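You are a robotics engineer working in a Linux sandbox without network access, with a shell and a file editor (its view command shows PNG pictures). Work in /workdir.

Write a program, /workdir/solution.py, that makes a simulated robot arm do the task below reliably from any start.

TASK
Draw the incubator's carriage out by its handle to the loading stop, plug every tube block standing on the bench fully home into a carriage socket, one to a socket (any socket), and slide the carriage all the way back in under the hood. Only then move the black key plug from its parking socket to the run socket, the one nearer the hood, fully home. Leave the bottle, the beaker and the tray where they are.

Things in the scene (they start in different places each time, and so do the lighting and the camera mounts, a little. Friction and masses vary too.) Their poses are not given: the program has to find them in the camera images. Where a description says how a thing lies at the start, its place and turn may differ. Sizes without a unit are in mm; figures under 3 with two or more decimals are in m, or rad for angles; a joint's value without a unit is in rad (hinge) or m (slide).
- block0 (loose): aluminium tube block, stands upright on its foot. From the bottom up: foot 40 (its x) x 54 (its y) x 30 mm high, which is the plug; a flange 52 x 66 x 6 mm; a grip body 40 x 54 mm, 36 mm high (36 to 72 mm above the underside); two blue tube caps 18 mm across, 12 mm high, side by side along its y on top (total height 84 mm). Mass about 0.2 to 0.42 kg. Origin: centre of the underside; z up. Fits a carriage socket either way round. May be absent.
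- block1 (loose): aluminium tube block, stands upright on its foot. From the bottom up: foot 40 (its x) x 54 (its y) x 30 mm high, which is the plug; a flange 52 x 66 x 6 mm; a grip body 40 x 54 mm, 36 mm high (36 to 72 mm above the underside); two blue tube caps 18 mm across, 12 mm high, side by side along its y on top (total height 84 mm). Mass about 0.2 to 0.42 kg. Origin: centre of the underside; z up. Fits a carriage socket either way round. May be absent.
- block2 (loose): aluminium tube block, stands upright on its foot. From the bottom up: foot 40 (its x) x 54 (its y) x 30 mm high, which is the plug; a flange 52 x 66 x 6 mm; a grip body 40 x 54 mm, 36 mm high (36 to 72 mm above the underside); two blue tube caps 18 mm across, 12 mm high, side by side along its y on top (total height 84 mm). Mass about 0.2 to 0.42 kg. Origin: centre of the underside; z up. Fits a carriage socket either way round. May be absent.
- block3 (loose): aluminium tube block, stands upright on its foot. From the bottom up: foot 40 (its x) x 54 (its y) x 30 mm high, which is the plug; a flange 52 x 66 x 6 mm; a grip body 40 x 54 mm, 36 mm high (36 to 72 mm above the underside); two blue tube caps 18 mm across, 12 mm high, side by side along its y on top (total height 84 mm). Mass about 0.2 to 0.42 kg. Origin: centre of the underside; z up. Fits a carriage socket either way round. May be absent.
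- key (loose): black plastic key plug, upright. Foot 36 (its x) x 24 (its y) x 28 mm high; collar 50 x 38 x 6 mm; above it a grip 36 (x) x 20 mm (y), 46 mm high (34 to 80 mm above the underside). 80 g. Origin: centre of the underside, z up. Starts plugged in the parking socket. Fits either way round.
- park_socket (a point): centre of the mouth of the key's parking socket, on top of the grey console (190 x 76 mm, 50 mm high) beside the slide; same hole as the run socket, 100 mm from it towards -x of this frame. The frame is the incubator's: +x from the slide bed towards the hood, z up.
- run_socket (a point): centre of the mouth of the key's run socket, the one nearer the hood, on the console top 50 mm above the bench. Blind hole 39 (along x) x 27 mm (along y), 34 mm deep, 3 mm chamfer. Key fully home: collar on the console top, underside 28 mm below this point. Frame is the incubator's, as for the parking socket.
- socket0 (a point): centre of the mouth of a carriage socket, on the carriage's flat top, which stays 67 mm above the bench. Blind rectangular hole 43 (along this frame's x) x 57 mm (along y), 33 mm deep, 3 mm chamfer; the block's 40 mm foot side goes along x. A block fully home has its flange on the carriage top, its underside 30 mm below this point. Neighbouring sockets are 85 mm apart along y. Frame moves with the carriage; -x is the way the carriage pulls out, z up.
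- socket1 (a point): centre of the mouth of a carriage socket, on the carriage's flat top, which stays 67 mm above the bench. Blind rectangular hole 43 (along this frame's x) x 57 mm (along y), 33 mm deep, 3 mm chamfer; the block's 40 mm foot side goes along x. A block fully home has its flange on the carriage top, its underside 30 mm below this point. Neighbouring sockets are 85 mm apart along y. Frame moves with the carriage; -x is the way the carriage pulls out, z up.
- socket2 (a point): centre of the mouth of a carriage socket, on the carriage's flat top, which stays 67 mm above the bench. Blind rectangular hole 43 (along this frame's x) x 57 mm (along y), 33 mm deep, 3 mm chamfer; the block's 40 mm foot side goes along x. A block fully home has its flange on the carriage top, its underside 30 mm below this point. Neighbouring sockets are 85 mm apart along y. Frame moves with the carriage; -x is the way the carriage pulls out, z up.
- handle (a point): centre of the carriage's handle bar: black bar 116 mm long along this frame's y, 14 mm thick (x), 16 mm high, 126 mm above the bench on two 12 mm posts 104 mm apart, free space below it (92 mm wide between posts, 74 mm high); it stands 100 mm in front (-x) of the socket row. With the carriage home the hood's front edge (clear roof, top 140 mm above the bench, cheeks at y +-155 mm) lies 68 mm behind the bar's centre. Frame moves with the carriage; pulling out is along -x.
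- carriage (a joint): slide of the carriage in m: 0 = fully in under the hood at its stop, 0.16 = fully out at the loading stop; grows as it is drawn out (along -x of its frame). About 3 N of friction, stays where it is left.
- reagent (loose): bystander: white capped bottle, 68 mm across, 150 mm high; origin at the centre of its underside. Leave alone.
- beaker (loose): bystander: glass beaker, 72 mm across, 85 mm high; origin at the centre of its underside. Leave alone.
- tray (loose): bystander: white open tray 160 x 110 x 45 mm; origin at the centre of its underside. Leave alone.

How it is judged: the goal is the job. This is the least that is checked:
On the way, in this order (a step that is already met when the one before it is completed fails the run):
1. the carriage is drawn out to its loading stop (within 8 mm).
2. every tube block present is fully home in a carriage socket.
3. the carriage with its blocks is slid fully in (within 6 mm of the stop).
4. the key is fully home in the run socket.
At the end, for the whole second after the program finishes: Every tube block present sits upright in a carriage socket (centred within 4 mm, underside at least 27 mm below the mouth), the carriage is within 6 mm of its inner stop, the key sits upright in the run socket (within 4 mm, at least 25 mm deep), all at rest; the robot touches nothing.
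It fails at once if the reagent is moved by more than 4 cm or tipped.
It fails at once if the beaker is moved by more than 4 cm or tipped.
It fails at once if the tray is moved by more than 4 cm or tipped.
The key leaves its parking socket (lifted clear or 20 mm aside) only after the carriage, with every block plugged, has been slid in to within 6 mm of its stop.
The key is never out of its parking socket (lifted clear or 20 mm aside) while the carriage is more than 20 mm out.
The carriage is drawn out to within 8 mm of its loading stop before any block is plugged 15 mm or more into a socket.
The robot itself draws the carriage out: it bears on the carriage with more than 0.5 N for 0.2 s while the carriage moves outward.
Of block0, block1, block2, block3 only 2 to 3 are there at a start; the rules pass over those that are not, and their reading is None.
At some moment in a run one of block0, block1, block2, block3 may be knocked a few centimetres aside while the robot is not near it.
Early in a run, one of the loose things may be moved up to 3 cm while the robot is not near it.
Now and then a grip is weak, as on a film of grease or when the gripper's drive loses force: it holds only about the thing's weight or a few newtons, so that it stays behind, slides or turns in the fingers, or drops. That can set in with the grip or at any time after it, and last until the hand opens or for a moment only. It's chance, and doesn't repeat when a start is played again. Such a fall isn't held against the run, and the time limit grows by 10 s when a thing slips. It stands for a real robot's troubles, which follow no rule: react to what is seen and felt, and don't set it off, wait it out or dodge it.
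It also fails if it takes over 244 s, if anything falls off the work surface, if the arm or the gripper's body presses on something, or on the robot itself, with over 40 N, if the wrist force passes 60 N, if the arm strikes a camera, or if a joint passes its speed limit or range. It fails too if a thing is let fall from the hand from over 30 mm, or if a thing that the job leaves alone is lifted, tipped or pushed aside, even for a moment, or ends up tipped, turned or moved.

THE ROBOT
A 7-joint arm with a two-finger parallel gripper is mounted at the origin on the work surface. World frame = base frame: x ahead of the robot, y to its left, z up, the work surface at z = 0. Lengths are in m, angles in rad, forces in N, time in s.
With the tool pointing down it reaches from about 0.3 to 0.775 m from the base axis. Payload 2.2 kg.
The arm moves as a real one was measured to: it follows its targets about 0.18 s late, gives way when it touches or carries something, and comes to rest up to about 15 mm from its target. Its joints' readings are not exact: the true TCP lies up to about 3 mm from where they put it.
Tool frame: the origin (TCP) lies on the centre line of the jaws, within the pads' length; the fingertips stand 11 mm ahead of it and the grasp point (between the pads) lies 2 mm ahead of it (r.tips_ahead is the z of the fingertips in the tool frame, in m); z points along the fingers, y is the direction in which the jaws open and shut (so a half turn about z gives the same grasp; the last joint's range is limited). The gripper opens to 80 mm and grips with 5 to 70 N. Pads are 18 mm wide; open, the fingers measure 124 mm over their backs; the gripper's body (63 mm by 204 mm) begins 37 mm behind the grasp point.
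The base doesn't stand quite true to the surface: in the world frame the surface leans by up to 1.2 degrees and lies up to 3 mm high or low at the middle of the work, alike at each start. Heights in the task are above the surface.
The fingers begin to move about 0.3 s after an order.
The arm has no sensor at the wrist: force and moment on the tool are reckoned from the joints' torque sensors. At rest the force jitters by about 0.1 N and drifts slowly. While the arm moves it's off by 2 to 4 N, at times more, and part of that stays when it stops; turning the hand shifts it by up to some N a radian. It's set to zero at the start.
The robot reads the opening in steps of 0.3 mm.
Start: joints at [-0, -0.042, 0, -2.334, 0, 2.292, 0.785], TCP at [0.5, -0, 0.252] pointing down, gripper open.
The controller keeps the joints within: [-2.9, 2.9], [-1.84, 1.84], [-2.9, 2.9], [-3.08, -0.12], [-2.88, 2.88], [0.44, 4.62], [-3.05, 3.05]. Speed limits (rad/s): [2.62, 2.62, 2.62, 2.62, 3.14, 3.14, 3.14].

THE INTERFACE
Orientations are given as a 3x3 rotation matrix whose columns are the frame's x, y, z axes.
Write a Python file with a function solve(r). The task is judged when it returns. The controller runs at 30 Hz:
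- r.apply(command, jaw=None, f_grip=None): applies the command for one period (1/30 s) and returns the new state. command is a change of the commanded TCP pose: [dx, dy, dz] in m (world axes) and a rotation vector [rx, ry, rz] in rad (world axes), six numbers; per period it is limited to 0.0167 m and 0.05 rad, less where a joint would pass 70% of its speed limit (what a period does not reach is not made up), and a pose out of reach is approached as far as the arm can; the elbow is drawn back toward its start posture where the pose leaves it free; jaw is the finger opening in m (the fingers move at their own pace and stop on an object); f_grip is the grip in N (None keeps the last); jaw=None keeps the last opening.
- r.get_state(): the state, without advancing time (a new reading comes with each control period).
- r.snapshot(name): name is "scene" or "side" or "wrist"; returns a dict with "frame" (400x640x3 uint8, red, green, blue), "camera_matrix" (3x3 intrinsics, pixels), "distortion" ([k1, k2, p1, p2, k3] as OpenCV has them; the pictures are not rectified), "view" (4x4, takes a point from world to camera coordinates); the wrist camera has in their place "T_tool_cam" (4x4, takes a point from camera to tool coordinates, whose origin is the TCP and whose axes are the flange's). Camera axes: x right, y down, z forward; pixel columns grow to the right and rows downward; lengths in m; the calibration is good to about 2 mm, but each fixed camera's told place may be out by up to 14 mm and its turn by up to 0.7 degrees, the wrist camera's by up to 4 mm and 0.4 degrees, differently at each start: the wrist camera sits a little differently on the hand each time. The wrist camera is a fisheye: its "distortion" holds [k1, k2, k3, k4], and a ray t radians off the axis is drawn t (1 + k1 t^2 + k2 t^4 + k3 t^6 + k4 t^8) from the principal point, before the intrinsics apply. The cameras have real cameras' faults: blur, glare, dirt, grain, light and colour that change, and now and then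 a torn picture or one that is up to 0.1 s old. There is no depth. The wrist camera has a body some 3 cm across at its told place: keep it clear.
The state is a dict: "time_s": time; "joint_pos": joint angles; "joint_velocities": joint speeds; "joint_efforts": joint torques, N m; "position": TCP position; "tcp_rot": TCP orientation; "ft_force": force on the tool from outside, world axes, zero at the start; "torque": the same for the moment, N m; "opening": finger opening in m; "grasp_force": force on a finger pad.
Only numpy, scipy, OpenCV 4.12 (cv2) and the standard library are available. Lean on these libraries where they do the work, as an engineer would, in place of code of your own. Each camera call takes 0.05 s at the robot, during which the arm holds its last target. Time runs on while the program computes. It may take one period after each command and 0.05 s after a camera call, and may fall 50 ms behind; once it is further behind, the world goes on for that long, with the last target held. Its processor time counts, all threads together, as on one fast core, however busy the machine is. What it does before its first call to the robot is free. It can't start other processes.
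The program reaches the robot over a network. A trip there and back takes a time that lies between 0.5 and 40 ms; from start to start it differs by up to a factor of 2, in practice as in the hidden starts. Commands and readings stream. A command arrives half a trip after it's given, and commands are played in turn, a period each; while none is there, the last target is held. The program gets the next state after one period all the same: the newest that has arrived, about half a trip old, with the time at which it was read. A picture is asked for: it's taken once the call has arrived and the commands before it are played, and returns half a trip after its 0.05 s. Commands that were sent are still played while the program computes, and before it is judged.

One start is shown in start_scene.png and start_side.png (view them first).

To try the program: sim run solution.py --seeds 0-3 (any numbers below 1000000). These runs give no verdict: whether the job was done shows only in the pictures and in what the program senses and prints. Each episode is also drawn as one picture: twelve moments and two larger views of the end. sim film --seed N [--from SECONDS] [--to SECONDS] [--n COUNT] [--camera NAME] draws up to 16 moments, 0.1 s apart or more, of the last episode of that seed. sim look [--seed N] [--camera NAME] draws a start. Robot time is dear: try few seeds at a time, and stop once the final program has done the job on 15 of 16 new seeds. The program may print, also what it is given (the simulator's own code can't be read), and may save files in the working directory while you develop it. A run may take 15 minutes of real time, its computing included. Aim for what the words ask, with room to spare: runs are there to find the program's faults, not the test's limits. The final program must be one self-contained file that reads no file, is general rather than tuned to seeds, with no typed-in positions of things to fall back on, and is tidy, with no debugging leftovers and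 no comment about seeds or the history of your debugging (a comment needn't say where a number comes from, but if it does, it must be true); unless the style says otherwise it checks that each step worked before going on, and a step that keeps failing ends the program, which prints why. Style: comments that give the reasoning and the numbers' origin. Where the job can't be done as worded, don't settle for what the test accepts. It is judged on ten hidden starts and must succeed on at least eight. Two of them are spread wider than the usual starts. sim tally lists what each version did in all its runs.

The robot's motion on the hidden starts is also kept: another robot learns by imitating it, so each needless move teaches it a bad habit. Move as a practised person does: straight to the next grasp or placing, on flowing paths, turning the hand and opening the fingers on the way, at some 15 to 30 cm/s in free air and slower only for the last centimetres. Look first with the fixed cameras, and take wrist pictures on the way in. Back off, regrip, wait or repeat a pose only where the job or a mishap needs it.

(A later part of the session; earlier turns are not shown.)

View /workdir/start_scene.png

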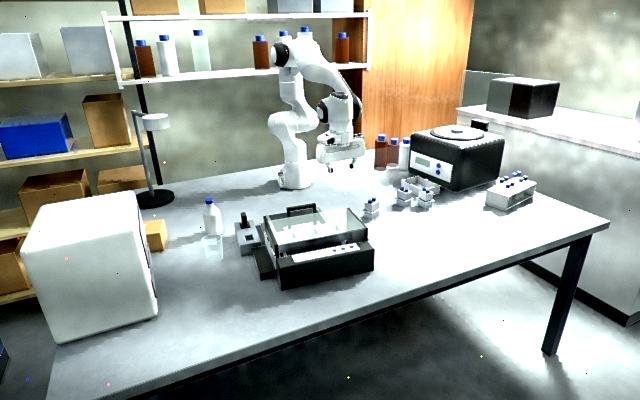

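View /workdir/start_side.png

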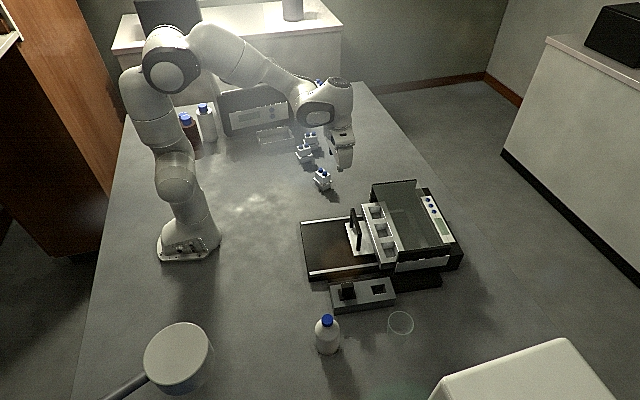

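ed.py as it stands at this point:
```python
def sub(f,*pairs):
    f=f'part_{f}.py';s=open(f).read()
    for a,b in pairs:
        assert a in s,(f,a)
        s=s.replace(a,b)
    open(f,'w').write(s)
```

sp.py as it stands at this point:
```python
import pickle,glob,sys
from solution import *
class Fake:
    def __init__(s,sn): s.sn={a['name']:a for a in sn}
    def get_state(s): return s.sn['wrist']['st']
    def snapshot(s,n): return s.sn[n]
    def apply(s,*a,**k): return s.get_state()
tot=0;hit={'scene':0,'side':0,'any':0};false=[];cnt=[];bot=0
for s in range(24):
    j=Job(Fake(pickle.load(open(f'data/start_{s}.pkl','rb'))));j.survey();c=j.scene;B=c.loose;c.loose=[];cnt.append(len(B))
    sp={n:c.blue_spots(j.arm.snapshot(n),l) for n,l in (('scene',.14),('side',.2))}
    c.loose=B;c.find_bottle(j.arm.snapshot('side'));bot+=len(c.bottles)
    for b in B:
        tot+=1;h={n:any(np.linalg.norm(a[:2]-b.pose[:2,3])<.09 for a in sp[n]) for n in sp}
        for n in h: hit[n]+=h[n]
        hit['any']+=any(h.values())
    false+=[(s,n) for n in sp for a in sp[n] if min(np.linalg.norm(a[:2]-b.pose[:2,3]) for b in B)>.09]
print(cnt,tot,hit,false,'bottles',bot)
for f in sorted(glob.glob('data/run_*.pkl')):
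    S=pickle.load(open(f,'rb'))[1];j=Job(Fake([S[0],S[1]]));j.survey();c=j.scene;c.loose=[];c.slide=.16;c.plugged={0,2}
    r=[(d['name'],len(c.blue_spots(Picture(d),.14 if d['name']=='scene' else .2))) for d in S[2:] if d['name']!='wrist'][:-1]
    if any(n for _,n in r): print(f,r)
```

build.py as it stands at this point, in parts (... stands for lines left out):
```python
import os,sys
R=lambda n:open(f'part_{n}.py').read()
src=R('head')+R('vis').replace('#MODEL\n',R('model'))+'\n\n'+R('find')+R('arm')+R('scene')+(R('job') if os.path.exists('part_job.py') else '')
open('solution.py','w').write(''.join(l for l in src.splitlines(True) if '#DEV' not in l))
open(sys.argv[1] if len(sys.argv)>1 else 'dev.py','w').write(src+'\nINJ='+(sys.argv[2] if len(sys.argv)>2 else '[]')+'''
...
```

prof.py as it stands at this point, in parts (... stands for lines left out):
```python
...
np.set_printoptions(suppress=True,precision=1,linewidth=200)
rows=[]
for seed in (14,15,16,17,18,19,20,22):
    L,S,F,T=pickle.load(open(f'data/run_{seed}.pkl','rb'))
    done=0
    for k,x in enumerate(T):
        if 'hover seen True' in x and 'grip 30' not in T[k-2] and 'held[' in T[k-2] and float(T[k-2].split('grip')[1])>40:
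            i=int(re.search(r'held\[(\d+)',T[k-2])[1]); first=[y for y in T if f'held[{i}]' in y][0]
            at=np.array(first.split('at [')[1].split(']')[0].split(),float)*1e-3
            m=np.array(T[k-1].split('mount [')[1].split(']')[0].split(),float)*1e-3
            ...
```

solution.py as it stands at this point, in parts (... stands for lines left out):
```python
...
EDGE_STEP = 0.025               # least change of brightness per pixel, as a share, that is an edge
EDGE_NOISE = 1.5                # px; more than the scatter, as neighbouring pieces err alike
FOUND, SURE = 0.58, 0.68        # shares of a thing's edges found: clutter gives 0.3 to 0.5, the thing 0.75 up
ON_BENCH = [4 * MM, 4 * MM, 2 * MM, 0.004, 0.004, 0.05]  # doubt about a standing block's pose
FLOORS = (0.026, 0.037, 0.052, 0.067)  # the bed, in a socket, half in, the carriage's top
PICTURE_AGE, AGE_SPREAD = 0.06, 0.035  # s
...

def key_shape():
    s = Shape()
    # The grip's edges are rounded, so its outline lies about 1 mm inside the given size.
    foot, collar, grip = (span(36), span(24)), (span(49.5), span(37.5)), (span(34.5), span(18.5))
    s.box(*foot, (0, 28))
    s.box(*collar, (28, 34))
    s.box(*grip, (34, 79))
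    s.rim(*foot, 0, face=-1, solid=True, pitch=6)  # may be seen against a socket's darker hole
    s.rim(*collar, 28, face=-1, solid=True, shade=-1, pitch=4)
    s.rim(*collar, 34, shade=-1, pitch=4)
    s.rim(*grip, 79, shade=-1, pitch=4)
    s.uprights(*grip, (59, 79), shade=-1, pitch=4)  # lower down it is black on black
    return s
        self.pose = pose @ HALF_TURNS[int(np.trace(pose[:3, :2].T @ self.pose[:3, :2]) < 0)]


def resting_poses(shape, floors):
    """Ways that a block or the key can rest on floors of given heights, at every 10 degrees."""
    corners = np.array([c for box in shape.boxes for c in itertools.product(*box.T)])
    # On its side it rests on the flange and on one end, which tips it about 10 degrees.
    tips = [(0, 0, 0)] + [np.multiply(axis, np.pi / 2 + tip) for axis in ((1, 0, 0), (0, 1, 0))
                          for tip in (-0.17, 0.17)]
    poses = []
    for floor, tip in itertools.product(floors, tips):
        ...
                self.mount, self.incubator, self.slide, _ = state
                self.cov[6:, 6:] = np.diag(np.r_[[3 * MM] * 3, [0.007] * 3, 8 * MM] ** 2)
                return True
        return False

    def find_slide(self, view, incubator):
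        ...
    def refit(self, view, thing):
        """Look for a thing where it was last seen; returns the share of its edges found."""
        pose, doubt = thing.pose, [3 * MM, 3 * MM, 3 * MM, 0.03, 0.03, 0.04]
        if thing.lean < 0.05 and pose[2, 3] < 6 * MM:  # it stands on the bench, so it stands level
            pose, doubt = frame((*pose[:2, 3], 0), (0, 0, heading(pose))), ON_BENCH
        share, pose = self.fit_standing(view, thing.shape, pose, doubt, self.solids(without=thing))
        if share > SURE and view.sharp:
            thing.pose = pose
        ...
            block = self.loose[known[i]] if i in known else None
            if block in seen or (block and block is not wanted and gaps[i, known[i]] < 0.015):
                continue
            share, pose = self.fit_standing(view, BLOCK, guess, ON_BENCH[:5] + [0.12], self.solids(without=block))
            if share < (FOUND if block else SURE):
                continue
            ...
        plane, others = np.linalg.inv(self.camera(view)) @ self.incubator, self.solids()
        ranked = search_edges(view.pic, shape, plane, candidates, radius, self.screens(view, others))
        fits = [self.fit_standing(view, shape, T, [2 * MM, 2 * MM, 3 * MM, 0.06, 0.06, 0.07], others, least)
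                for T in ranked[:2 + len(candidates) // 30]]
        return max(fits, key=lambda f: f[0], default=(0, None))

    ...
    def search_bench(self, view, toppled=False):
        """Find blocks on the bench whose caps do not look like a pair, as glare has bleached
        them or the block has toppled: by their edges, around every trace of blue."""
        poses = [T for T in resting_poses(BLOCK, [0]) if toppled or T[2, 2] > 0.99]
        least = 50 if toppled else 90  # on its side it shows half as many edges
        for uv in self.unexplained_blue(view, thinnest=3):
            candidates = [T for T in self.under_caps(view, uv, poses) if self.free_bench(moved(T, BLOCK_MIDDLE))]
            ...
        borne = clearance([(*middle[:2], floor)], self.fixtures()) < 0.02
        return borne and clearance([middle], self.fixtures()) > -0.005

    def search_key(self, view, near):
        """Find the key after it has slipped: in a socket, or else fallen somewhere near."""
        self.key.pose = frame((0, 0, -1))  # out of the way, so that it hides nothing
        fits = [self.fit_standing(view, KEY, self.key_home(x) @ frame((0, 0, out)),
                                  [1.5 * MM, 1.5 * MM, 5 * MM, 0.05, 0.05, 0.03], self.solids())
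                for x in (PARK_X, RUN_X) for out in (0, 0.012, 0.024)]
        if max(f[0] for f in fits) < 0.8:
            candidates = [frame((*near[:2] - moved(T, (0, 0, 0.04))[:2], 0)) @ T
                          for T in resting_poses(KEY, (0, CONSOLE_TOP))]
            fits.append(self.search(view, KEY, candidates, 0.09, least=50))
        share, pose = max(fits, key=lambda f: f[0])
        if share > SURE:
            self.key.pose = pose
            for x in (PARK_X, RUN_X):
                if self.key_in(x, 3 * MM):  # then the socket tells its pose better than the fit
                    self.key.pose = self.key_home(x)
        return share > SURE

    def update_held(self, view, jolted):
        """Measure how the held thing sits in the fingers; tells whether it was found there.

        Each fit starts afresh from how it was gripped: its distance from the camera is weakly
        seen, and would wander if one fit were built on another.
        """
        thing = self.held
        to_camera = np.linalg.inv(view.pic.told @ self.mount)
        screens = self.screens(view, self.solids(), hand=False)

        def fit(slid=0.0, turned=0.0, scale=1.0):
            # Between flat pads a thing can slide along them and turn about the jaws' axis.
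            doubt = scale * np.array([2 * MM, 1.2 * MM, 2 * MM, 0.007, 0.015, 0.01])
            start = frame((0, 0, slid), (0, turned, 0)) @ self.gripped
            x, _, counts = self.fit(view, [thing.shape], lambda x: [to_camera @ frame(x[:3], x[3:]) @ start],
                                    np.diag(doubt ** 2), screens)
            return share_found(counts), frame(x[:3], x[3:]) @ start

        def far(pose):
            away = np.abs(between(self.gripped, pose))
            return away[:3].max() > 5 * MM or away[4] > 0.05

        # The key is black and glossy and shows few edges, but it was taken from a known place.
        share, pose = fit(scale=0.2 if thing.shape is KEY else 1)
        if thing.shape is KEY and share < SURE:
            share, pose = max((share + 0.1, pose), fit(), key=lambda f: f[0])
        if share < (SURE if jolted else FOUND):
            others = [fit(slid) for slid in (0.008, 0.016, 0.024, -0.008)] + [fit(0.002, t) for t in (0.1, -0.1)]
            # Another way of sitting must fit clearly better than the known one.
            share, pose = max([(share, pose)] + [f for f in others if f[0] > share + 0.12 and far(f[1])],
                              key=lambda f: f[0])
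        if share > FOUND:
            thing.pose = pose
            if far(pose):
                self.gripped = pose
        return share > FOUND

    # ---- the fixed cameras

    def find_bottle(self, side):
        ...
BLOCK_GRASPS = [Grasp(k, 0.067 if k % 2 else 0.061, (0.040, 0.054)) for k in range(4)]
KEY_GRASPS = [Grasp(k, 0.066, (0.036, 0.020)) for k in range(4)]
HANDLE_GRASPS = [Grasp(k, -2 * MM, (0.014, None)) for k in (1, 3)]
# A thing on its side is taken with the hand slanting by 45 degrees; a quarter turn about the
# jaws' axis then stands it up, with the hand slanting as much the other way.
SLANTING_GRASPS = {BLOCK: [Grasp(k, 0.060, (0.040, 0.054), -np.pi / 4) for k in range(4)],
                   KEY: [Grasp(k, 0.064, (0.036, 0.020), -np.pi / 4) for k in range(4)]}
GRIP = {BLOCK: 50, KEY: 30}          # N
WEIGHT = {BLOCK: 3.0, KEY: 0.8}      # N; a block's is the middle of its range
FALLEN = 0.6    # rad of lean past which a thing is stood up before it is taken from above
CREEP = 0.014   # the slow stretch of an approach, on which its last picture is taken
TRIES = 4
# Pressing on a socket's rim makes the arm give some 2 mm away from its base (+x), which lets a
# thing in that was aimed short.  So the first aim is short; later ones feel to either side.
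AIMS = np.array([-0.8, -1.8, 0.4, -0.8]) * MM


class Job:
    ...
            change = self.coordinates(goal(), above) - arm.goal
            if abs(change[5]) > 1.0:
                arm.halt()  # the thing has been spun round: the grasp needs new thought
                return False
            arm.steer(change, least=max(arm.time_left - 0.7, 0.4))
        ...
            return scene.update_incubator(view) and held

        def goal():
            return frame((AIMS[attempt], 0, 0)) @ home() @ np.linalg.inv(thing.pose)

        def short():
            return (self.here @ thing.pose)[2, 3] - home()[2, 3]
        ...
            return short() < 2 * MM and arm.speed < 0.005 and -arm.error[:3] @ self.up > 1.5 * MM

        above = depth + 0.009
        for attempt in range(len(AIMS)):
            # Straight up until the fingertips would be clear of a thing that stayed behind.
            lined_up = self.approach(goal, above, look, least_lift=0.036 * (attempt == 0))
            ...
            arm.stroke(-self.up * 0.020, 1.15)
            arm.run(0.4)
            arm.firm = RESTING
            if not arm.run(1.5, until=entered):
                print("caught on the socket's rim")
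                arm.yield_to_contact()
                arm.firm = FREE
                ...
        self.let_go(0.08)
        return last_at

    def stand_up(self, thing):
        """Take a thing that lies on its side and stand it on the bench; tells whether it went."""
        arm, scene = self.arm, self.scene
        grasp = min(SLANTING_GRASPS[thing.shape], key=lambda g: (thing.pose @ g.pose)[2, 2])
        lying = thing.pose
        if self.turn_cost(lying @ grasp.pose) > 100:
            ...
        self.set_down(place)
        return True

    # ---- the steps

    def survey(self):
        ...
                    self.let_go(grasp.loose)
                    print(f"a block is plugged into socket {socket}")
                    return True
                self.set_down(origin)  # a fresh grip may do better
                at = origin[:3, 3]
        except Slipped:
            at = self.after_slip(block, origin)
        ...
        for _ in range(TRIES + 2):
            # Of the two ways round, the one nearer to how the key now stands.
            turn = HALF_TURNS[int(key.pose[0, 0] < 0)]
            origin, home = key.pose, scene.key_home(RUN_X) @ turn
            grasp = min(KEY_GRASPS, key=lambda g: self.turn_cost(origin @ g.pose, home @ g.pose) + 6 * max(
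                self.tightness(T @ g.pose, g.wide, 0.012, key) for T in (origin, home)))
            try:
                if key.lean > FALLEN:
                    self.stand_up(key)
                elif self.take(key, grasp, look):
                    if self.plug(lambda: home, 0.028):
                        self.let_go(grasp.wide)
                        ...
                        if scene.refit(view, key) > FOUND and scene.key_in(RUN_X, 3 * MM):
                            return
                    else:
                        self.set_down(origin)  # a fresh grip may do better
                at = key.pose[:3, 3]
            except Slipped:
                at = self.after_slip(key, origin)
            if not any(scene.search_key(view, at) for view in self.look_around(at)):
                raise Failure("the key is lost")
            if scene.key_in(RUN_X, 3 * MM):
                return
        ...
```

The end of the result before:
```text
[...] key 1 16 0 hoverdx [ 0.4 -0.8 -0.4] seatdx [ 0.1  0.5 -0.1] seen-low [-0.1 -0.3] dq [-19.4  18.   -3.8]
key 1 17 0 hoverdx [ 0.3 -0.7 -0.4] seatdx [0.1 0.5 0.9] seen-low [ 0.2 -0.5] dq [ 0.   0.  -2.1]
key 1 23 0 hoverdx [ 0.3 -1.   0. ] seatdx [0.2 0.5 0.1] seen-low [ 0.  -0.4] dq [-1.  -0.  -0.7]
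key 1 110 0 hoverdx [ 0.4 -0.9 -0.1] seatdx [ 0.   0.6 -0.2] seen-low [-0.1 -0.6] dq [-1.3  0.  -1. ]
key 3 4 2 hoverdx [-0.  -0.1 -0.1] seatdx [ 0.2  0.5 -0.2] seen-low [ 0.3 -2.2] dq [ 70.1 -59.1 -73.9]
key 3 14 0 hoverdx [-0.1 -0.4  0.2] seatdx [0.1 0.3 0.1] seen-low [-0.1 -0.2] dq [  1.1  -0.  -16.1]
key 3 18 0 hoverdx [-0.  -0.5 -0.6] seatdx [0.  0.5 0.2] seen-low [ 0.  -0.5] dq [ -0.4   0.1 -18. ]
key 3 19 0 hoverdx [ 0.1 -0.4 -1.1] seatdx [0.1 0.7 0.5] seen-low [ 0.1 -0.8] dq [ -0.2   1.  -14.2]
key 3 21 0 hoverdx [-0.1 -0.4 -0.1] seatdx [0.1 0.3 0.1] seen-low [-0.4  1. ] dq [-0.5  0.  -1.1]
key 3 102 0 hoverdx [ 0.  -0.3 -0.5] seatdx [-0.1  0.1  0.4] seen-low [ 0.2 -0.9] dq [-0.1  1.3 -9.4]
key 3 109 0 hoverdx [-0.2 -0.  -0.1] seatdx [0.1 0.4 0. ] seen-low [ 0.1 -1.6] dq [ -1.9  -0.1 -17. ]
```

```bash
cd /workdir; export OPENBLAS_NUM_THREADS=1; python3 - <<'P'
import pickle,numpy as np,re,glob
import solution as so
np.set_printoptions(suppress=True,precision=1,linewidth=220,sign=' ',floatmode='fixed')
num=lambda x,k:np.array(x.split(k+' [')[1].split(']')[0].split(),float)
for s in (4,14,15,16,17,18,19,20,21,22,23,102,109,110):
    L,S,F,T=pickle.load(open(f'data/run_{s}.pkl','rb'));t=np.array([l['time_s'] for l in L])
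    for k,x in enumerate(T):
        if 'lowered' in x or 'rim short' in x:
            j=[i for i in range(k) if 'hover' in T[i]][-1];t0=float(T[j].split()[0]);E=[]
            for d in (0,.15,.3,.45,.55,.65):
                l=L[np.searchsorted(t,t0+d)];P=np.eye(4);P[:3,:3]=l['tcp_rot'];P[:3,3]=l['position']
                E.append((so.moved(P,(0,0,.06))-so.moved(so.tool_pose(l['exp']),(0,0,.06)))[:2]*1e3)
            E=np.array(E);print('%3d %5.1f'%(s,t0),'RIM' if 'rim' in x else '   ',num(T[j],'change')[:2],'x',E[:,0],'y',E[:,1],'q3 %.2f'%l['joint_pos'][2])
P
```

```text
  4  12.3     [-1.2 -3.2] x [ 0.4  0.4 -0.0 -0.6 -0.7 -0.7] y [ 0.4 -0.1  0.5  0.3  0.2  0.7] q3 -0.16
  4  22.4     [ 1.5 -0.4] x [-1.0 -1.0 -0.6 -0.3 -0.3 -0.4] y [ 0.9  0.9  1.1  1.1  0.7  0.0] q3 -0.08
  4  40.5 RIM [-0.3 -2.9] x [-0.0 -0.1 -0.8  0.1 -0.1 -0.4] y [-1.1 -0.9 -0.1  0.9  0.3 -0.5] q3 0.04
  4  43.5 RIM [-0.2  0.0] x [-0.7 -0.4 -0.3 -0.3 -0.5 -0.5] y [ 1.4  1.3  1.2  1.2  1.1  1.0] q3 0.05
  4  46.7     [ 0.8  1.7] x [-0.8  0.2  2.9  1.7  0.1 -0.3] y [ 0.6  1.0  1.2  1.0  1.3  1.1] q3 -0.01
 14  13.3 RIM [ 1.0 -2.8] x [ 0.6 -0.0 -1.0 -0.8 -0.4  0.2] y [ 1.3  0.5  0.5 -0.1 -0.1  0.2] q3 -0.09
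 14  16.3     [-0.9 -0.6] x [-1.3 -1.4 -0.7 -0.4 -0.7 -0.7] y [ 0.2  0.4  0.7  0.5  0.2 -0.1] q3 -0.06
 14  24.8     [ 0.7 -0.1] x [-1.2 -1.5 -0.4 -0.4 -0.6 -0.3] y [ 1.0  1.3  1.8  1.0  0.2  0.0] q3 -0.14
 14  37.4     [ 0.1 -1.3] x [-0.3  0.2  0.5  0.0 -0.3 -0.6] y [-0.2 -0.6 -1.0 -0.0  0.1  0.3] q3 -0.04
 15  12.9     [ 3.7 -2.7] x [-0.0 -0.2 -0.2 -0.2 -0.2 -0.3] y [-0.9  0.1  1.8  1.7  0.9  0.4] q3 -0.17
 15  22.3     [ 0.6 -0.5] x [ 0.4  0.5 -0.5 -1.0 -0.6 -0.4] y [-0.6 -0.5  0.4  0.4  0.2  0.1] q3 -0.06
 15  35.1     [-0.1 -1.3] x [-0.0  0.2 -0.0 -0.9 -0.8 -0.4] y [ 0.2  0.1  0.3 -0.5 -0.5 -0.3] q3 -0.02
 16  14.0     [-0.6  0.1] x [ 0.3  0.3  0.1 -0.1 -0.1 -0.3] y [ 0.5  0.7  1.2  1.0  0.9  0.8] q3 -0.13
 16  25.3     [-0.8 -0.4] x [ 0.1  0.3 -0.2 -0.4 -0.4 -0.5] y [ 0.3  0.9  0.8  0.4  0.3  0.5] q3 -0.12
 16  36.7     [ 4.3 -2.1] x [ 0.4  0.1  0.1 -0.5 -1.0 -0.9] y [ 1.7  1.5  1.7  0.1 -0.6 -0.6] q3 -0.06
 16  49.3     [ 0.4 -1.8] x [-0.3 -0.2  0.1 -0.7 -0.8 -0.6] y [-0.2 -0.2  0.2 -0.1 -0.1 -0.1] q3 -0.02
 17  12.8     [-0.7 -3.2] x [ 0.9  0.2 -0.8 -0.4  0.1  0.3] y [ 0.4  0.4  1.0  0.9  0.7  0.9] q3 -0.15
 17  22.8     [ 0.9 -0.0] x [-0.7 -1.0 -1.1 -0.7 -0.5 -0.3] y [ 1.2  1.5  1.2  0.7  0.4  0.4] q3 -0.14
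 17  35.4     [ 0.0 -0.6] x [-0.1  0.3  0.3  0.0  0.0  0.0] y [ 0.1 -0.1  0.2  0.4  0.4  0.4] q3 -0.04
 18  14.4     [ 2.1  0.2] x [ 0.2 -0.3 -0.3  0.2  0.3  0.2] y [ 0.9  0.9  1.3  1.2  0.8  0.4] q3 -0.14
 18  23.7     [-1.9 -0.9] x [-1.2 -0.9 -0.2 -0.3 -0.5 -0.5] y [ 2.9  0.8  0.2  0.9  1.3  1.1] q3 -0.21
 18  36.5     [-0.1 -1.1] x [ 0.2  0.6  0.5 -0.2 -0.4 -0.6] y [ 0.2 -0.1 -0.5 -0.2 -0.1  0.1] q3 -0.05
 19  12.0     [ 1.6 -1.3] x [ 1.1  1.0 -0.1 -0.1  0.0  0.0] y [ 2.5  2.8  3.6  3.1  2.3  1.6] q3 0.05
 19  22.9     [ 0.1  0.6] x [ 0.7 -0.3 -0.7 -0.6 -0.7 -0.8] y [ 2.0  1.1  1.3  1.4  1.2  0.9] q3 -0.20
 19  35.6     [-0.0 -1.3] x [-0.4  0.1  0.2 -0.4 -0.6 -0.9] y [-0.3 -0.5 -0.8 -0.4 -0.2  0.1] q3 -0.05
 20  23.7     [-2.5  1.3] x [ 0.5 -0.2 -0.3 -0.0 -0.2 -0.3] y [ 0.3  0.8  2.5  2.7  2.0  1.3] q3 0.00
 20  33.1     [ 0.4 -0.4] x [ 0.6 -0.4 -1.0 -0.7 -0.7 -0.7] y [ 0.3  0.3  0.8  0.7  0.3  0.1] q3 -0.12
 21  20.1     [-2.5 -0.3] x [ 0.0  0.1  0.2 -0.2 -0.2  0.0] y [-0.2 -0.1  0.9  0.2  0.1  0.6] q3 -0.13
 21  41.9     [-0.6 -1.0] x [-0.3  0.2  0.3 -0.1 -0.3 -0.2] y [-0.1  0.3  0.3 -0.4 -0.6 -0.2] q3 -0.12
 21  53.3     [ 0.5 -0.8] x [-0.1 -0.1 -0.2 -0.4 -0.6 -0.5] y [ 0.1  0.4  1.5  1.4  0.6 -0.0] q3 -0.20
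 21  66.0     [-0.0 -1.0] x [-0.2  0.2  0.0 -0.1 -0.0  0.1] y [-0.1 -0.2  0.5  0.8  0.8  0.7] q3 -0.04
 22  14.8 RIM [-1.3 -1.9] x [ 0.0  0.4  0.1 -0.2 -0.2  0.9] y [ 0.7  1.1  0.7  0.6  0.7  0.7] q3 -0.11
 22  17.9     [-1.0  0.3] x [-2.1 -1.7 -1.2 -0.7 -0.6 -0.2] y [-0.0  0.2  0.1  0.0 -0.0 -0.1] q3 -0.07
 22  27.1     [ 1.1  0.0] x [ 0.4  0.3 -0.5 -0.7 -0.8 -1.0] y [ 1.4  0.6 -0.0  0.1  0.3  0.5] q3 -0.13
 23  22.2     [ 0.8  0.6] x [-0.4 -0.6 -0.6 -0.4 -0.3  0.2] y [ 0.6  0.6  0.2  0.2  0.5  0.7] q3 -0.07
 23  32.8     [ 1.5  1.5] x [ 0.5 -0.3 -1.6 -1.2 -0.7 -0.6] y [ 0.9  0.4 -0.1 -0.2  0.1  0.2] q3 -0.10
 23  53.0     [ 1.7  2.3] x [-1.7 -0.7 -1.6 -2.5 -2.6 -2.2] y [ 2.9  2.4  0.4 -0.9 -0.2  0.4] q3 -0.02
 23  65.8     [-0.0 -1.2] x [-0.1  0.3  0.2  0.1  0.3  0.4] y [ 0.1 -0.0  0.7  1.2  1.1  1.0] q3 -0.04
102  13.5     [-0.5 -2.8] x [-0.1 -0.2 -0.7 -0.4 -0.3 -0.1] y [ 0.2  0.5  1.2  0.5  0.2  0.4] q3 -0.11
102  24.6     [ 0.7 -0.9] x [ 0.3  0.3 -0.7 -0.9 -0.6 -0.4] y [ 1.7  0.2  1.1  1.7  1.3  0.7] q3 -0.20
102  43.3     [-0.1 -0.9] x [-0.5  0.0  0.4 -0.3 -0.7 -0.5] y [-0.1 -0.5 -0.8 -0.3 -0.0  0.3] q3 -0.05
109  12.8     [-1.8  1.8] x [-0.7 -0.5 -0.0  0.2  0.1  0.5] y [ 1.2  1.0  0.2 -0.1  0.5  0.7] q3 -0.09
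109  23.0     [-0.7 -0.5] x [ 0.2 -0.4 -0.9 -0.8 -0.8 -0.7] y [ 0.9  0.4  0.1 -0.6 -0.8 -0.6] q3 -0.08
109  31.6     [-0.5 -3.4] x [ 0.1  0.3 -0.3 -0.6 -0.3  0.0] y [ 0.5  0.6  0.4  0.6  0.7  0.6] q3 -0.16
109  44.3     [ 0.1 -1.2] x [ 0.3  0.9  1.3  0.4  0.1  0.0] y [ 1.2  1.0  0.6  1.0  1.1  0.9] q3 -0.05
110  13.1 RIM [-1.7 -2.1] x [ 0.5  0.1 -0.5 -1.0 -0.8  0.1] y [ 1.0  1.2  0.5 -1.4 -1.5 -1.2] q3 -0.04
110  16.1     [-0.6  0.2] x [-0.4 -0.1 -0.1 -0.1 -0.1 -0.0] y [ 1.5  1.2  1.0  0.8  0.6  0.5] q3 -0.04
110  26.5     [ 0.3 -0.2] x [ 0.4 -0.1 -0.6 -0.5 -0.3 -0.2] y [ 0.0 -0.3  1.3  1.7  1.0  0.2] q3 -0.18
110  37.6     [ 2.2 -1.4] x [-0.2 -0.7 -0.4 -0.5 -0.5 -0.1] y [-0.3 -0.2  0.7  1.0  0.7  0.3] q3 -0.08
110  50.3     [ 0.2 -1.5] x [-0.2  0.1  0.1  0.2  0.3  0.4] y [-0.0 -0.0  0.9  1.3  1.2  1.0] q3 -0.04
```

```bash
cd /workdir; export OPENBLAS_NUM_THREADS=1; cat > kc.py <<'P'
import pickle,numpy as np,itertools
from multiprocessing import Pool
import dev as s
from dev import span,MM
np.set_printoptions(suppress=True,precision=2,linewidth=200)
D=[]
for f,d,m,at,g in pickle.load(open('data/keys.pkl','rb')):
    pic=s.Picture(d);C=np.linalg.inv(pic.told@s.frame(m[:3],m[3:]));P=np.linalg.inv(s.KEY_GRASPS[g].pose);P[:3,3]=at;D.append((pic,C,P))
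def shape(p,cre):
    fy,cx,cy,gy,gz,fr=p
    q=s.Shape();foot, collar, grip = (span(36), span(24-2*fy)), (span(49.5-2*cx), span(37.5-2*cy)), (span(34.5), span(18.5-2*gy))
    q.box(*foot, (0, 28));q.box(*collar, (28, 34));q.box(*grip, (34, 79-gz))
    q.rim(*foot, 0, face=-1, solid=True, pitch=4)
    q.rim(*collar, 28, face=-1, solid=True, shade=-1, pitch=4)
    q.rim(*collar, 34, shade=-1, pitch=4,depth=6 if cre&1 else 0)
    q.rim(*grip, 79-gz, shade=-1 if not cre&4 else 0, pitch=4,depth=40 if cre&2 else 0)
    q.uprights(*grip, (59, 79-gz), shade=-1, pitch=4)
    return q
def fit(q,pic,C,P,sd,piv=np.array([0,0,0])):
    mv=lambda x:s.frame(piv+x[:3],x[3:])@s.frame(-piv)@P
    x,_,c=s.fit_edges(pic,[q],lambda x:[C@mv(x)],np.diag(np.array(sd)**2),[(s.hand_shape(.036,True),C)],lambda:0)
    return c[0,1]/max(c[0,0],30),mv(x),x
def ev(a):
    q=shape(*a);R=[]
    for pic,C,P in D:
        sh,T,x=fit(q,pic,C,P,[2e-3,1.2e-3,2e-3,.007,.015,.01]);R.append([sh,*(T[:3,3]-P[:3,3])*1e3,x[4]*1e3])
    return np.array(R)
if __name__=='__main__':
  with Pool() as pool:
    for cre in (0,1,2,3,7):
      p=np.zeros(6);R=ev((p,cre));print(cre,R.mean(0),R.std(0))
      for it in range(2):
        for j in (3,4,0):
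            c=[p+d*np.eye(6)[j]/(it+1) for d in (-.6,0,.6,1.2)];r=[x[:,0].mean()-abs(x[:,4].mean())*.004 for x in pool.map(ev,[(k,cre) for k in c])];p=c[int(np.argmax(r))]
      R=ev((p,cre));print('  ',p,R.mean(0),R.std(0),R[:,0].min(),flush=True)
P
python3 kc.py
```

```text
0 [ 0.84 -0.35  0.    0.25 -5.82] [0.09 0.58 0.11 0.38 3.27]
   [0.6 0.  0.  0.9 0.6 0. ] [ 0.91  0.39  0.   -0.78  0.83] [0.08 0.65 0.23 0.8  2.84] 0.6923076923076923
1 [ 0.85 -0.37  0.    0.29 -5.73] [0.09 0.58 0.11 0.35 3.01]
   [0.6 0.  0.  1.5 0.  0. ] [ 0.91  0.33  0.01 -0.67  0.1 ] [0.09 0.63 0.22 0.76 3.  ] 0.5882352941176471
2 [ 0.8  -0.33  0.01  0.24 -5.69] [0.1  0.61 0.12 0.42 4.9 ]
   [0.6 0.  0.  0.9 0.6 0. ] [ 0.87  0.4   0.   -0.78  1.29] [0.09 0.67 0.22 0.78 3.62] 0.574468085106383
3 [ 0.82 -0.32  0.01  0.23 -5.96] [0.1  0.63 0.12 0.41 4.69]
   [0.3 0.  0.  0.9 0.6 0. ] [ 0.87  0.33  0.   -0.8  -0.2 ] [0.11 0.66 0.22 0.8  4.19] 0.4915254237288136
7 [ 0.82 -0.18  0.02 -0.03 -4.76] [0.12 0.54 0.16 0.58 4.98]
   [ 0.6  0.   0.   1.8 -0.3  0. ] [ 0.88  0.31  0.01 -0.62 -0.16] [0.08 0.58 0.22 0.71 2.93] 0.5932203389830508
```

```bash
cd /workdir; export OPENBLAS_NUM_THREADS=1; cat > kc2.py <<'P'
from kc import *
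def trial(a):
    cre,k,mode=a;q=shape(np.array([.6,0,0,.9,.6,0]),cre);pic,C,P=D[k];rng=np.random.default_rng(k)
    sd=[2e-3,1.2e-3,2e-3,.007,.015,.01];T0=fit(q,pic,C,P,sd)[1];out=[]
    for sl,tu,dx in ((0,0,0),(.003,0,0),(.005,.05,0),(.005,-.06,0),(.008,.1,.002),(0,-.1,0),(.011,0,-.002),(.002,.15,0),(-.004,-.03,0)):
        G=np.linalg.inv(s.frame((dx,0,sl),(0,tu,0)))@T0
        sh,T,_=fit(q,pic,C,G,sd);nom=sh
        if sh<mode[0]:
            piv=G[:3,3]*0
            fs=[fit(q,pic,C,s.frame((0,0,a),(0,b,0))@G,[2e-3,.6e-3,2.5e-3,.004,.03,.005])[:2] for a in (-.005,0,.005,.010,.016) for b in (-.14,-.07,0,.07,.14)]
            b=max(fs,key=lambda f:f[0])
            if b[0]>sh+mode[1]: sh,T=b
        out.append([nom,sh,abs(T[0,3]-T0[0,3])*1e3,abs(T[2,3]-T0[2,3])*1e3])
    return out
if __name__=='__main__':
  with Pool() as pool:
    for cre,mode in ((0,(0,0)),(0,(.8,.08)),(1,(.8,.08)),(3,(.8,.08)),(1,(.85,.05)),(1,(.72,.1))):
        R=np.array(pool.map(trial,[(cre,k,mode) for k in range(len(D))]))
        print(cre,mode,'nom',R[...,0].mean(0),'\n   share',R[...,1].mean(0),'\n   ok',(R[...,2]<1.3).mean(0),flush=True)
P
python3 kc2.py
```

```text
0 (0, 0) nom [0.91 0.91 0.73 0.59 0.56 0.73 0.54 0.79 0.81] 
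   share [0.91 0.91 0.73 0.59 0.56 0.73 0.54 0.79 0.81] 
   ok [1.   1.   0.83 0.   0.   0.04 0.   0.   1.  ]
0 (0.8, 0.08) nom [0.91 0.91 0.73 0.59 0.56 0.73 0.54 0.79 0.81] 
   share [0.91 0.91 0.91 0.92 0.93 0.88 0.94 0.89 0.87] 
   ok [1.   1.   0.52 0.52 0.57 0.65 0.61 0.26 0.91]
1 (0.8, 0.08) nom [0.9  0.91 0.79 0.63 0.47 0.74 0.59 0.65 0.83] 
   share [0.9  0.91 0.86 0.92 0.92 0.89 0.93 0.91 0.85] 
   ok [1.   1.   1.   0.87 1.   0.61 0.96 0.78 1.  ]
3 (0.8, 0.08) nom [0.88 0.86 0.75 0.69 0.55 0.71 0.54 0.63 0.78] 
   share [0.88 0.88 0.87 0.88 0.89 0.88 0.9  0.89 0.83] 
   ok [0.96 0.96 0.83 0.7  0.96 0.65 0.87 1.   0.91]
1 (0.85, 0.05) nom [0.9  0.91 0.79 0.63 0.47 0.74 0.59 0.65 0.83] 
   share [0.9  0.91 0.91 0.92 0.92 0.91 0.93 0.91 0.88] 
   ok [1.   1.   1.   0.87 1.   0.78 0.96 0.83 0.96]
1 (0.72, 0.1) nom [0.9  0.91 0.79 0.63 0.47 0.74 0.59 0.65 0.83] 
   share [0.9  0.91 0.81 0.89 0.91 0.85 0.9  0.89 0.83] 
   ok [1.   1.   1.   0.74 0.96 0.43 0.83 0.7  1.  ]
```

```bash
cd /workdir; export OPENBLAS_NUM_THREADS=1; python3 - <<'P'
from ed import sub
sub('model',('''    # The grip's edges are rounded, so its outline lies about 1 mm inside the given size.
    foot, collar, grip = (span(36), span(24)), (span(49.5), span(37.5)), (span(34.5), span(18.5))
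''','''    # Its edges are rounded, so its outline lies up to 2 mm inside the given sizes.
    foot, collar, grip = (span(36), span(22.8)), (span(49.5), span(37.5)), (span(34.5), span(16.7))
'''),("(34, 79))","(34, 78.4))"),("solid=True, pitch=6)  # may be","solid=True, pitch=4)  # may be"),
("s.rim(*collar, 34, shade=-1, pitch=4)","s.rim(*collar, 34, shade=-1, depth=6, pitch=4)"),("s.rim(*grip, 79,","s.rim(*grip, 78.4,"),("(59, 79)","(59, 78.4)"))
s=open('part_scene.py').read()
a=s.index("    def search_key");b=s.index("    # ---- the fixed cameras")
s=s[:a]+'''    def search_key(self, view, near):
        """Find the key after it has left the hand: in a socket, or standing somewhere near.

        A toppled key is not looked for.  To stand it up the hand would have to slant in low
        beside the beaker, which is too faint in the pictures to be kept clear of.
        """
        self.key.pose = frame((0, 0, -1))  # out of the way, so that it hides nothing
        fits = [self.fit_standing(view, KEY, self.key_home(x) @ frame((0, 0, out)),
                                  [1.5 * MM, 1.5 * MM, 5 * MM, 0.05, 0.05, 0.03], self.solids())
                for x in (PARK_X, RUN_X) for out in (0, 0.012, 0.024)]
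        if max(f[0] for f in fits) < 0.8:
            candidates = [frame((*near[:2], 0)) @ T for T in resting_poses(KEY, [CONSOLE_TOP], toppled=False)]
            fits.append(self.search(view, KEY, candidates, 0.07, least=50))
        share, pose = max(fits, key=lambda f: f[0])
        if share > SURE:
            self.key.pose = pose
            for x in (PARK_X, RUN_X):
                if self.key_in(x, 3 * MM):  # then the socket tells its pose better than the fit
                    self.key.pose = self.key_home(x)
        return share > SURE

    def update_held(self, view, jolted):
        """Measure how the held thing sits in the fingers; tells whether it was found there.

        Each fit starts afresh from how it was gripped: its distance from the camera is weakly
        seen, and would wander if one fit were built on another.
        """
        thing = self.held
        to_camera = np.linalg.inv(view.pic.told @ self.mount)
        screens = self.screens(view, self.solids(), hand=False)

        def fit(start, doubt):
            x, _, counts = self.fit(view, [thing.shape], lambda x: [to_camera @ frame(x[:3], x[3:]) @ start],
                                    np.diag(np.square(doubt)), screens)
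            say(f'  held[{view.id}] {counts.ravel()} {share_found(counts):.2f} dx {np.round(x*1e3,1)} at {np.round((frame(x[:3], x[3:]) @ start)[:3,3]*1e3,1)} grip {self.arm.state["grasp_force"]:.1f}')  #DEV
            return share_found(counts), frame(x[:3], x[3:]) @ start

        share, pose = fit(self.gripped, [2 * MM, 1.2 * MM, 2 * MM, 0.007, 0.015, 0.01])
        # Where it was gripped it fits to about 0.9.  A weak grip lets it slide along the pads and
        # turn about the jaws' axis; another way of sitting is believed if it fits clearly better.
        enough, margin = (0.85, 0.06) if jolted else (0.75 if view.sharp else FOUND, 0.1)
        if share < enough:
            other = max((fit(frame((0, 0, slid * MM), (0, turned, 0)) @ self.gripped,
                             [2 * MM, 1 * MM, 2.5 * MM, 0.004, 0.03, 0.005])
                         for slid in (-5, 0, 5, 10, 16) for turned in (-0.14, -0.07, 0, 0.07, 0.14)),
                        key=lambda f: f[0])
            if other[0] > max(share + margin, SURE):
                share, pose = other
                self.gripped = pose
        if share > FOUND:
            thing.pose = pose
        return share > FOUND

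'''+s[b:]
open('part_scene.py','w').write(s)
sub('scene',("def resting_poses(shape, floors):","def resting_poses(shape, floors, toppled=True):"),
('''                          for tip in (-0.17, 0.17)]''','''                          for tip in (-0.17, 0.17) if toppled]'''),
("        poses = [T for T in resting_poses(BLOCK, [0]) if toppled or T[2, 2] > 0.99]\n","        poses = resting_poses(BLOCK, [0], toppled)\n"),
('''        if thing.lean < 0.05 and pose[2, 3] < 6 * MM:  # it stands on the bench, so it stands level
            pose, doubt = frame((*pose[:2, 3], 0), (0, 0, heading(pose))), ON_BENCH
''','''        floor = CONSOLE_TOP if thing is self.key else 0
        if thing.lean < 0.06 and abs(pose[2, 3] - floor) < 6 * MM:  # on the flat it stands level
            pose, doubt = frame((*pose[:2, 3], floor), (0, 0, heading(pose))), STANDING
'''),("ON_BENCH[:5]","STANDING[:5]"),
("for T in ranked[:2 + len(candidates) // 30]]","for T in ranked[:3 + len(candidates) // 40]]"))
sub('head',("ON_BENCH = [4 * MM, 4 * MM, 2 * MM, 0.004, 0.004, 0.05]  # doubt about a standing block's pose","STANDING = [4 * MM, 4 * MM, 2 * MM, 0.004, 0.004, 0.05]  # doubt about a standing thing's pose"))
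sub('job',('''# A thing on its side is taken''','''# A block on its side is taken'''),
('''SLANTING_GRASPS = {BLOCK: [Grasp(k, 0.060, (0.040, 0.054), -np.pi / 4) for k in range(4)],
                   KEY: [Grasp(k, 0.064, (0.036, 0.020), -np.pi / 4) for k in range(4)]}
''','''SLANTING_GRASPS = [Grasp(k, 0.060, (0.040, 0.054), -np.pi / 4) for k in range(4)]
'''),("FALLEN = 0.6    # rad of lean past which a thing is stood up before it is taken from above","FALLEN = 0.8    # rad of lean past which a block is stood up before it is taken from above"),
('''# thing in that was aimed short.  So the first aim is short; later ones feel to either side.
AIMS = np.array([-0.8, -1.8, 0.4, -0.8]) * MM
''','''# thing in that was aimed short.  Retries feel along the pads, where the pictures are least exact.
AIM_SHORT, SIDESTEPS = 0.8 * MM, np.array([0, 0, -1.8, 1.8]) * MM
'''),
("            return frame((AIMS[attempt], 0, 0)) @ home() @ np.linalg.inv(thing.pose)\n",
 "            T = frame((-AIM_SHORT, 0, 0)) @ home() @ np.linalg.inv(thing.pose)\n            return T @ frame((SIDESTEPS[attempt], 0, 0))\n"),
("range(len(AIMS))","range(len(SIDESTEPS))"),
("            if not arm.run(1.5, until=entered):\n","            if not (arm.run(1.5, until=entered) or (arm.speed > 0.003 and arm.run(0.5, until=entered))):\n"),
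('''                if key.lean > FALLEN:
                    self.stand_up(key)
                elif self.take(key, grasp, look):''','''                if self.take(key, grasp, look):'''),
('''                        self.set_down(origin)  # a fresh grip may do better
                at = key.pose''','''                        self.set_down(flat)  # a fresh grip may do better
                at = key.pose'''),
("self.after_slip(key, origin)","self.after_slip(key, flat)"),
("            origin, home = key.pose, scene.key_home(RUN_X) @ turn\n","""            origin, home = key.pose, scene.key_home(RUN_X) @ turn
            # Held askew it would topple off a socket's rim, but it rights itself between the two.
            flat = frame(((PARK_X + RUN_X) / 2, CONSOLE_Y, CONSOLE_TOP)) @ turn
"""),
('raise Failure("the key is lost")','raise Failure("the key has toppled or is out of sight")'))
s=open('part_job.py').read()
a=s.index("    def stand_up");b=s.index("    # ---- the steps")
t=s[a:b].replace("SLANTING_GRASPS[thing.shape]","SLANTING_GRASPS").replace('''Take a thing that lies on its side and stand it on the bench; tells whether it went.''','''Try to take a block that lies on its side and to stand it on the bench.''').replace("thing","block").replace("return False","return").replace('''        if not self.take(block, grasp, lambda: scene.refit(View(arm), block) > FOUND):
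            return
        self.set_down(place)
        return True
''','''        if self.take(block, grasp, lambda: scene.refit(View(arm), block) > FOUND):
            self.set_down(place)
''')
open('part_job.py','w').write(s[:a]+t+s[b:])
P
python3 build.py; sed -n '/def after_slip/,/# ---- the steps/p' solution.py; cat > hc.py <<'P'
import pickle,numpy as np,re,types,time
from multiprocessing import Pool
import solution as s
np.set_printoptions(suppress=True,precision=2,linewidth=200)
num=lambda x,k:np.array(x.split(k+' [')[1].split(']')[0].split(),float)*1e-3
K=[(d,m,s.KEY,(lambda P:(P.__setitem__((slice(0,3),3),at),P)[1])(np.linalg.inv(s.KEY_GRASPS[g].pose))) for f,d,m,at,g in pickle.load(open('data/keys.pkl','rb'))]
B=[]
for seed in (14,15,16,17,18,19,20,22,102,109,110):
    L,S,F,T=pickle.load(open(f'data/run_{seed}.pkl','rb'))
    for k,x in enumerate(T):
        if 'hover seen True' in x and 'held[' in T[k-2] and float(T[k-2].split('grip')[1])>40:
            i=int(re.search(r'held\[(\d+)',T[k-2])[1]);at=num([y for y in T if f'held[{i}]' in y][0],'at');g=int(re.findall(r'grasp (\d) socket',''.join(T[:k]))[-1])
            P=np.linalg.inv(s.BLOCK_GRASPS[g].pose);P[:3,3]=at;B.append((S[i],num(T[k-1],'mount'),s.BLOCK,P))
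def trial(a):
    d,m,shape,P=(K if a[0] else B)[a[1]];st=d['st2']
    arm=types.SimpleNamespace(pose=np.eye(4),breathe=lambda:0,state=st,snapshot=lambda n:s.Picture(d),pose_at=lambda t:(s.frame((0,0,-5)),np.zeros(6)))
    c=s.Scene(arm);c.mount=s.frame(m[:3],m[3:]);v=s.View(arm);c.held=s.Thing(shape,P);c.gripped=P;c.solids=lambda:[]
    c.update_held(v,False);T0=c.held.pose;out=[[abs(T0[0,3]-P[0,3])*1e3,c.gripped is not P]]
    for sl,tu,dx in ((0,0,0),(.003,0,0),(.005,.05,0),(.005,-.06,0),(.008,.1,.002),(0,-.1,0),(.011,0,-.002),(.002,.15,0),(-.004,-.03,0)):
        c.gripped=c.held.pose=np.linalg.inv(s.frame((dx,0,sl),(0,tu,0)))@T0;t=time.process_time();c.update_held(v,a[2])
        out.append([abs(c.held.pose[0,3]-T0[0,3])<1.3e-3,time.process_time()-t])
    return out
with Pool() as pool:
    for key in (1,0):
        for j in (False,True):
            R=np.array(pool.map(trial,[(key,k,j) for k in range(len(K if key else B))]),float);print(key,j,len(R),R[:,0].mean(0),R[:,0].max(0),R[:,1:,0].mean(0),R[:,1:,1].mean(0))
P
python3 hc.py; python3 sp.py
```

```text
    def after_slip(self, thing, origin):
        """Stop, and free the hand without letting anything fall.  Returns where to look."""
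        arm = self.arm
        last_at = moved(self.here @ thing.pose, (0, 0, 0.04))
        print(f"the {'key' if thing.shape is KEY else 'block'} slipped")
        arm.firm = FREE
        arm.halt()
        arm.run(1.0, until=lambda: arm.state["opening"] < 0.01)
        if arm.state["opening"] > 0.01 and (self.here @ thing.pose)[2, 3] > origin[2, 3] + 0.045:
            # The pads have caught it by its caps, some 30 mm lower: back to where it stood.
            thing.pose = thing.pose @ frame((0, 0, -0.03))
            self.set_down(origin)
            return origin[:3, 3]
        self.let_go(0.08)
        return last_at

    def stand_up(self, block):
        """Try to take a block that lies on its side and to stand it on the bench."""
        arm, scene = self.arm, self.scene
        grasp = min(SLANTING_GRASPS, key=lambda g: (block.pose @ g.pose)[2, 2])
        lying = block.pose
        if self.turn_cost(lying @ grasp.pose) > 100:
            return
        # The nearest spot and turn that leave room for the block and the slanting hand.
        spots = [frame((lying[0, 3] + dx, lying[1, 3] + dy, 0), (0, 0, turn))
                 for dx, dy in itertools.product((0, -0.08, 0.08, -0.16), (0, -0.08, 0.08, 0.16, -0.16))
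                 for turn in np.radians(np.arange(0, 360, 45))]
        others = scene.obstacles(without=block)
        spots = [T for T in spots if 0.38 < np.linalg.norm((scene.incubator @ T)[:2, 3]) < 0.62
                 and abs((scene.incubator @ T)[1, 3]) < 0.36
                 and clearance([moved(T, (0, 0, 0.02))], others) > 0.07]
        if not spots:
            return
        place = min(spots, key=lambda T: self.turn_cost(lying @ grasp.pose, T @ grasp.pose)
                    + 10 * np.linalg.norm(T[:2, 3] - lying[:2, 3])
                    + 6 * self.tightness(T @ grasp.pose, grasp.wide, 0.03, block))
        if self.take(block, grasp, lambda: scene.refit(View(arm), block) > FOUND):
            self.set_down(place)

    # ---- the steps
1 False 23 [0.69 0.  ] [1.15 0.  ] [1.   1.   0.96 0.83 0.96 0.43 0.91 0.78 0.96] [0.03 0.03 0.08 0.31 0.33 0.18 0.32 0.28 0.07]
1 True 23 [0.69 0.  ] [1.15 0.  ] [1.   1.   0.96 0.87 0.96 0.83 0.96 0.83 0.96] [0.08 0.1  0.29 0.31 0.32 0.3  0.34 0.29 0.16]
0 False 28 [0.66 0.  ] [2.02 0.  ] [1.   1.   1.   0.71 0.82 0.93 0.96 0.82 0.93] [0.02 0.04 0.43 0.33 0.4  0.46 0.45 0.38 0.17]
0 True 28 [0.66 0.  ] [2.02 0.  ] [1.   1.   1.   0.93 1.   1.   1.   1.   1.  ] [0.14 0.13 0.52 0.47 0.45 0.5  0.51 0.52 0.38]
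[3, 3, 2, 2, 2, 2, 2, 2, 3, 3, 3, 2, 3, 3, 2, 2, 3, 2, 2, 2, 2, 3, 2, 3] 58 {'scene': 30, 'side': 27, 'any': 44} [(2, 'scene')] bottles 22
```

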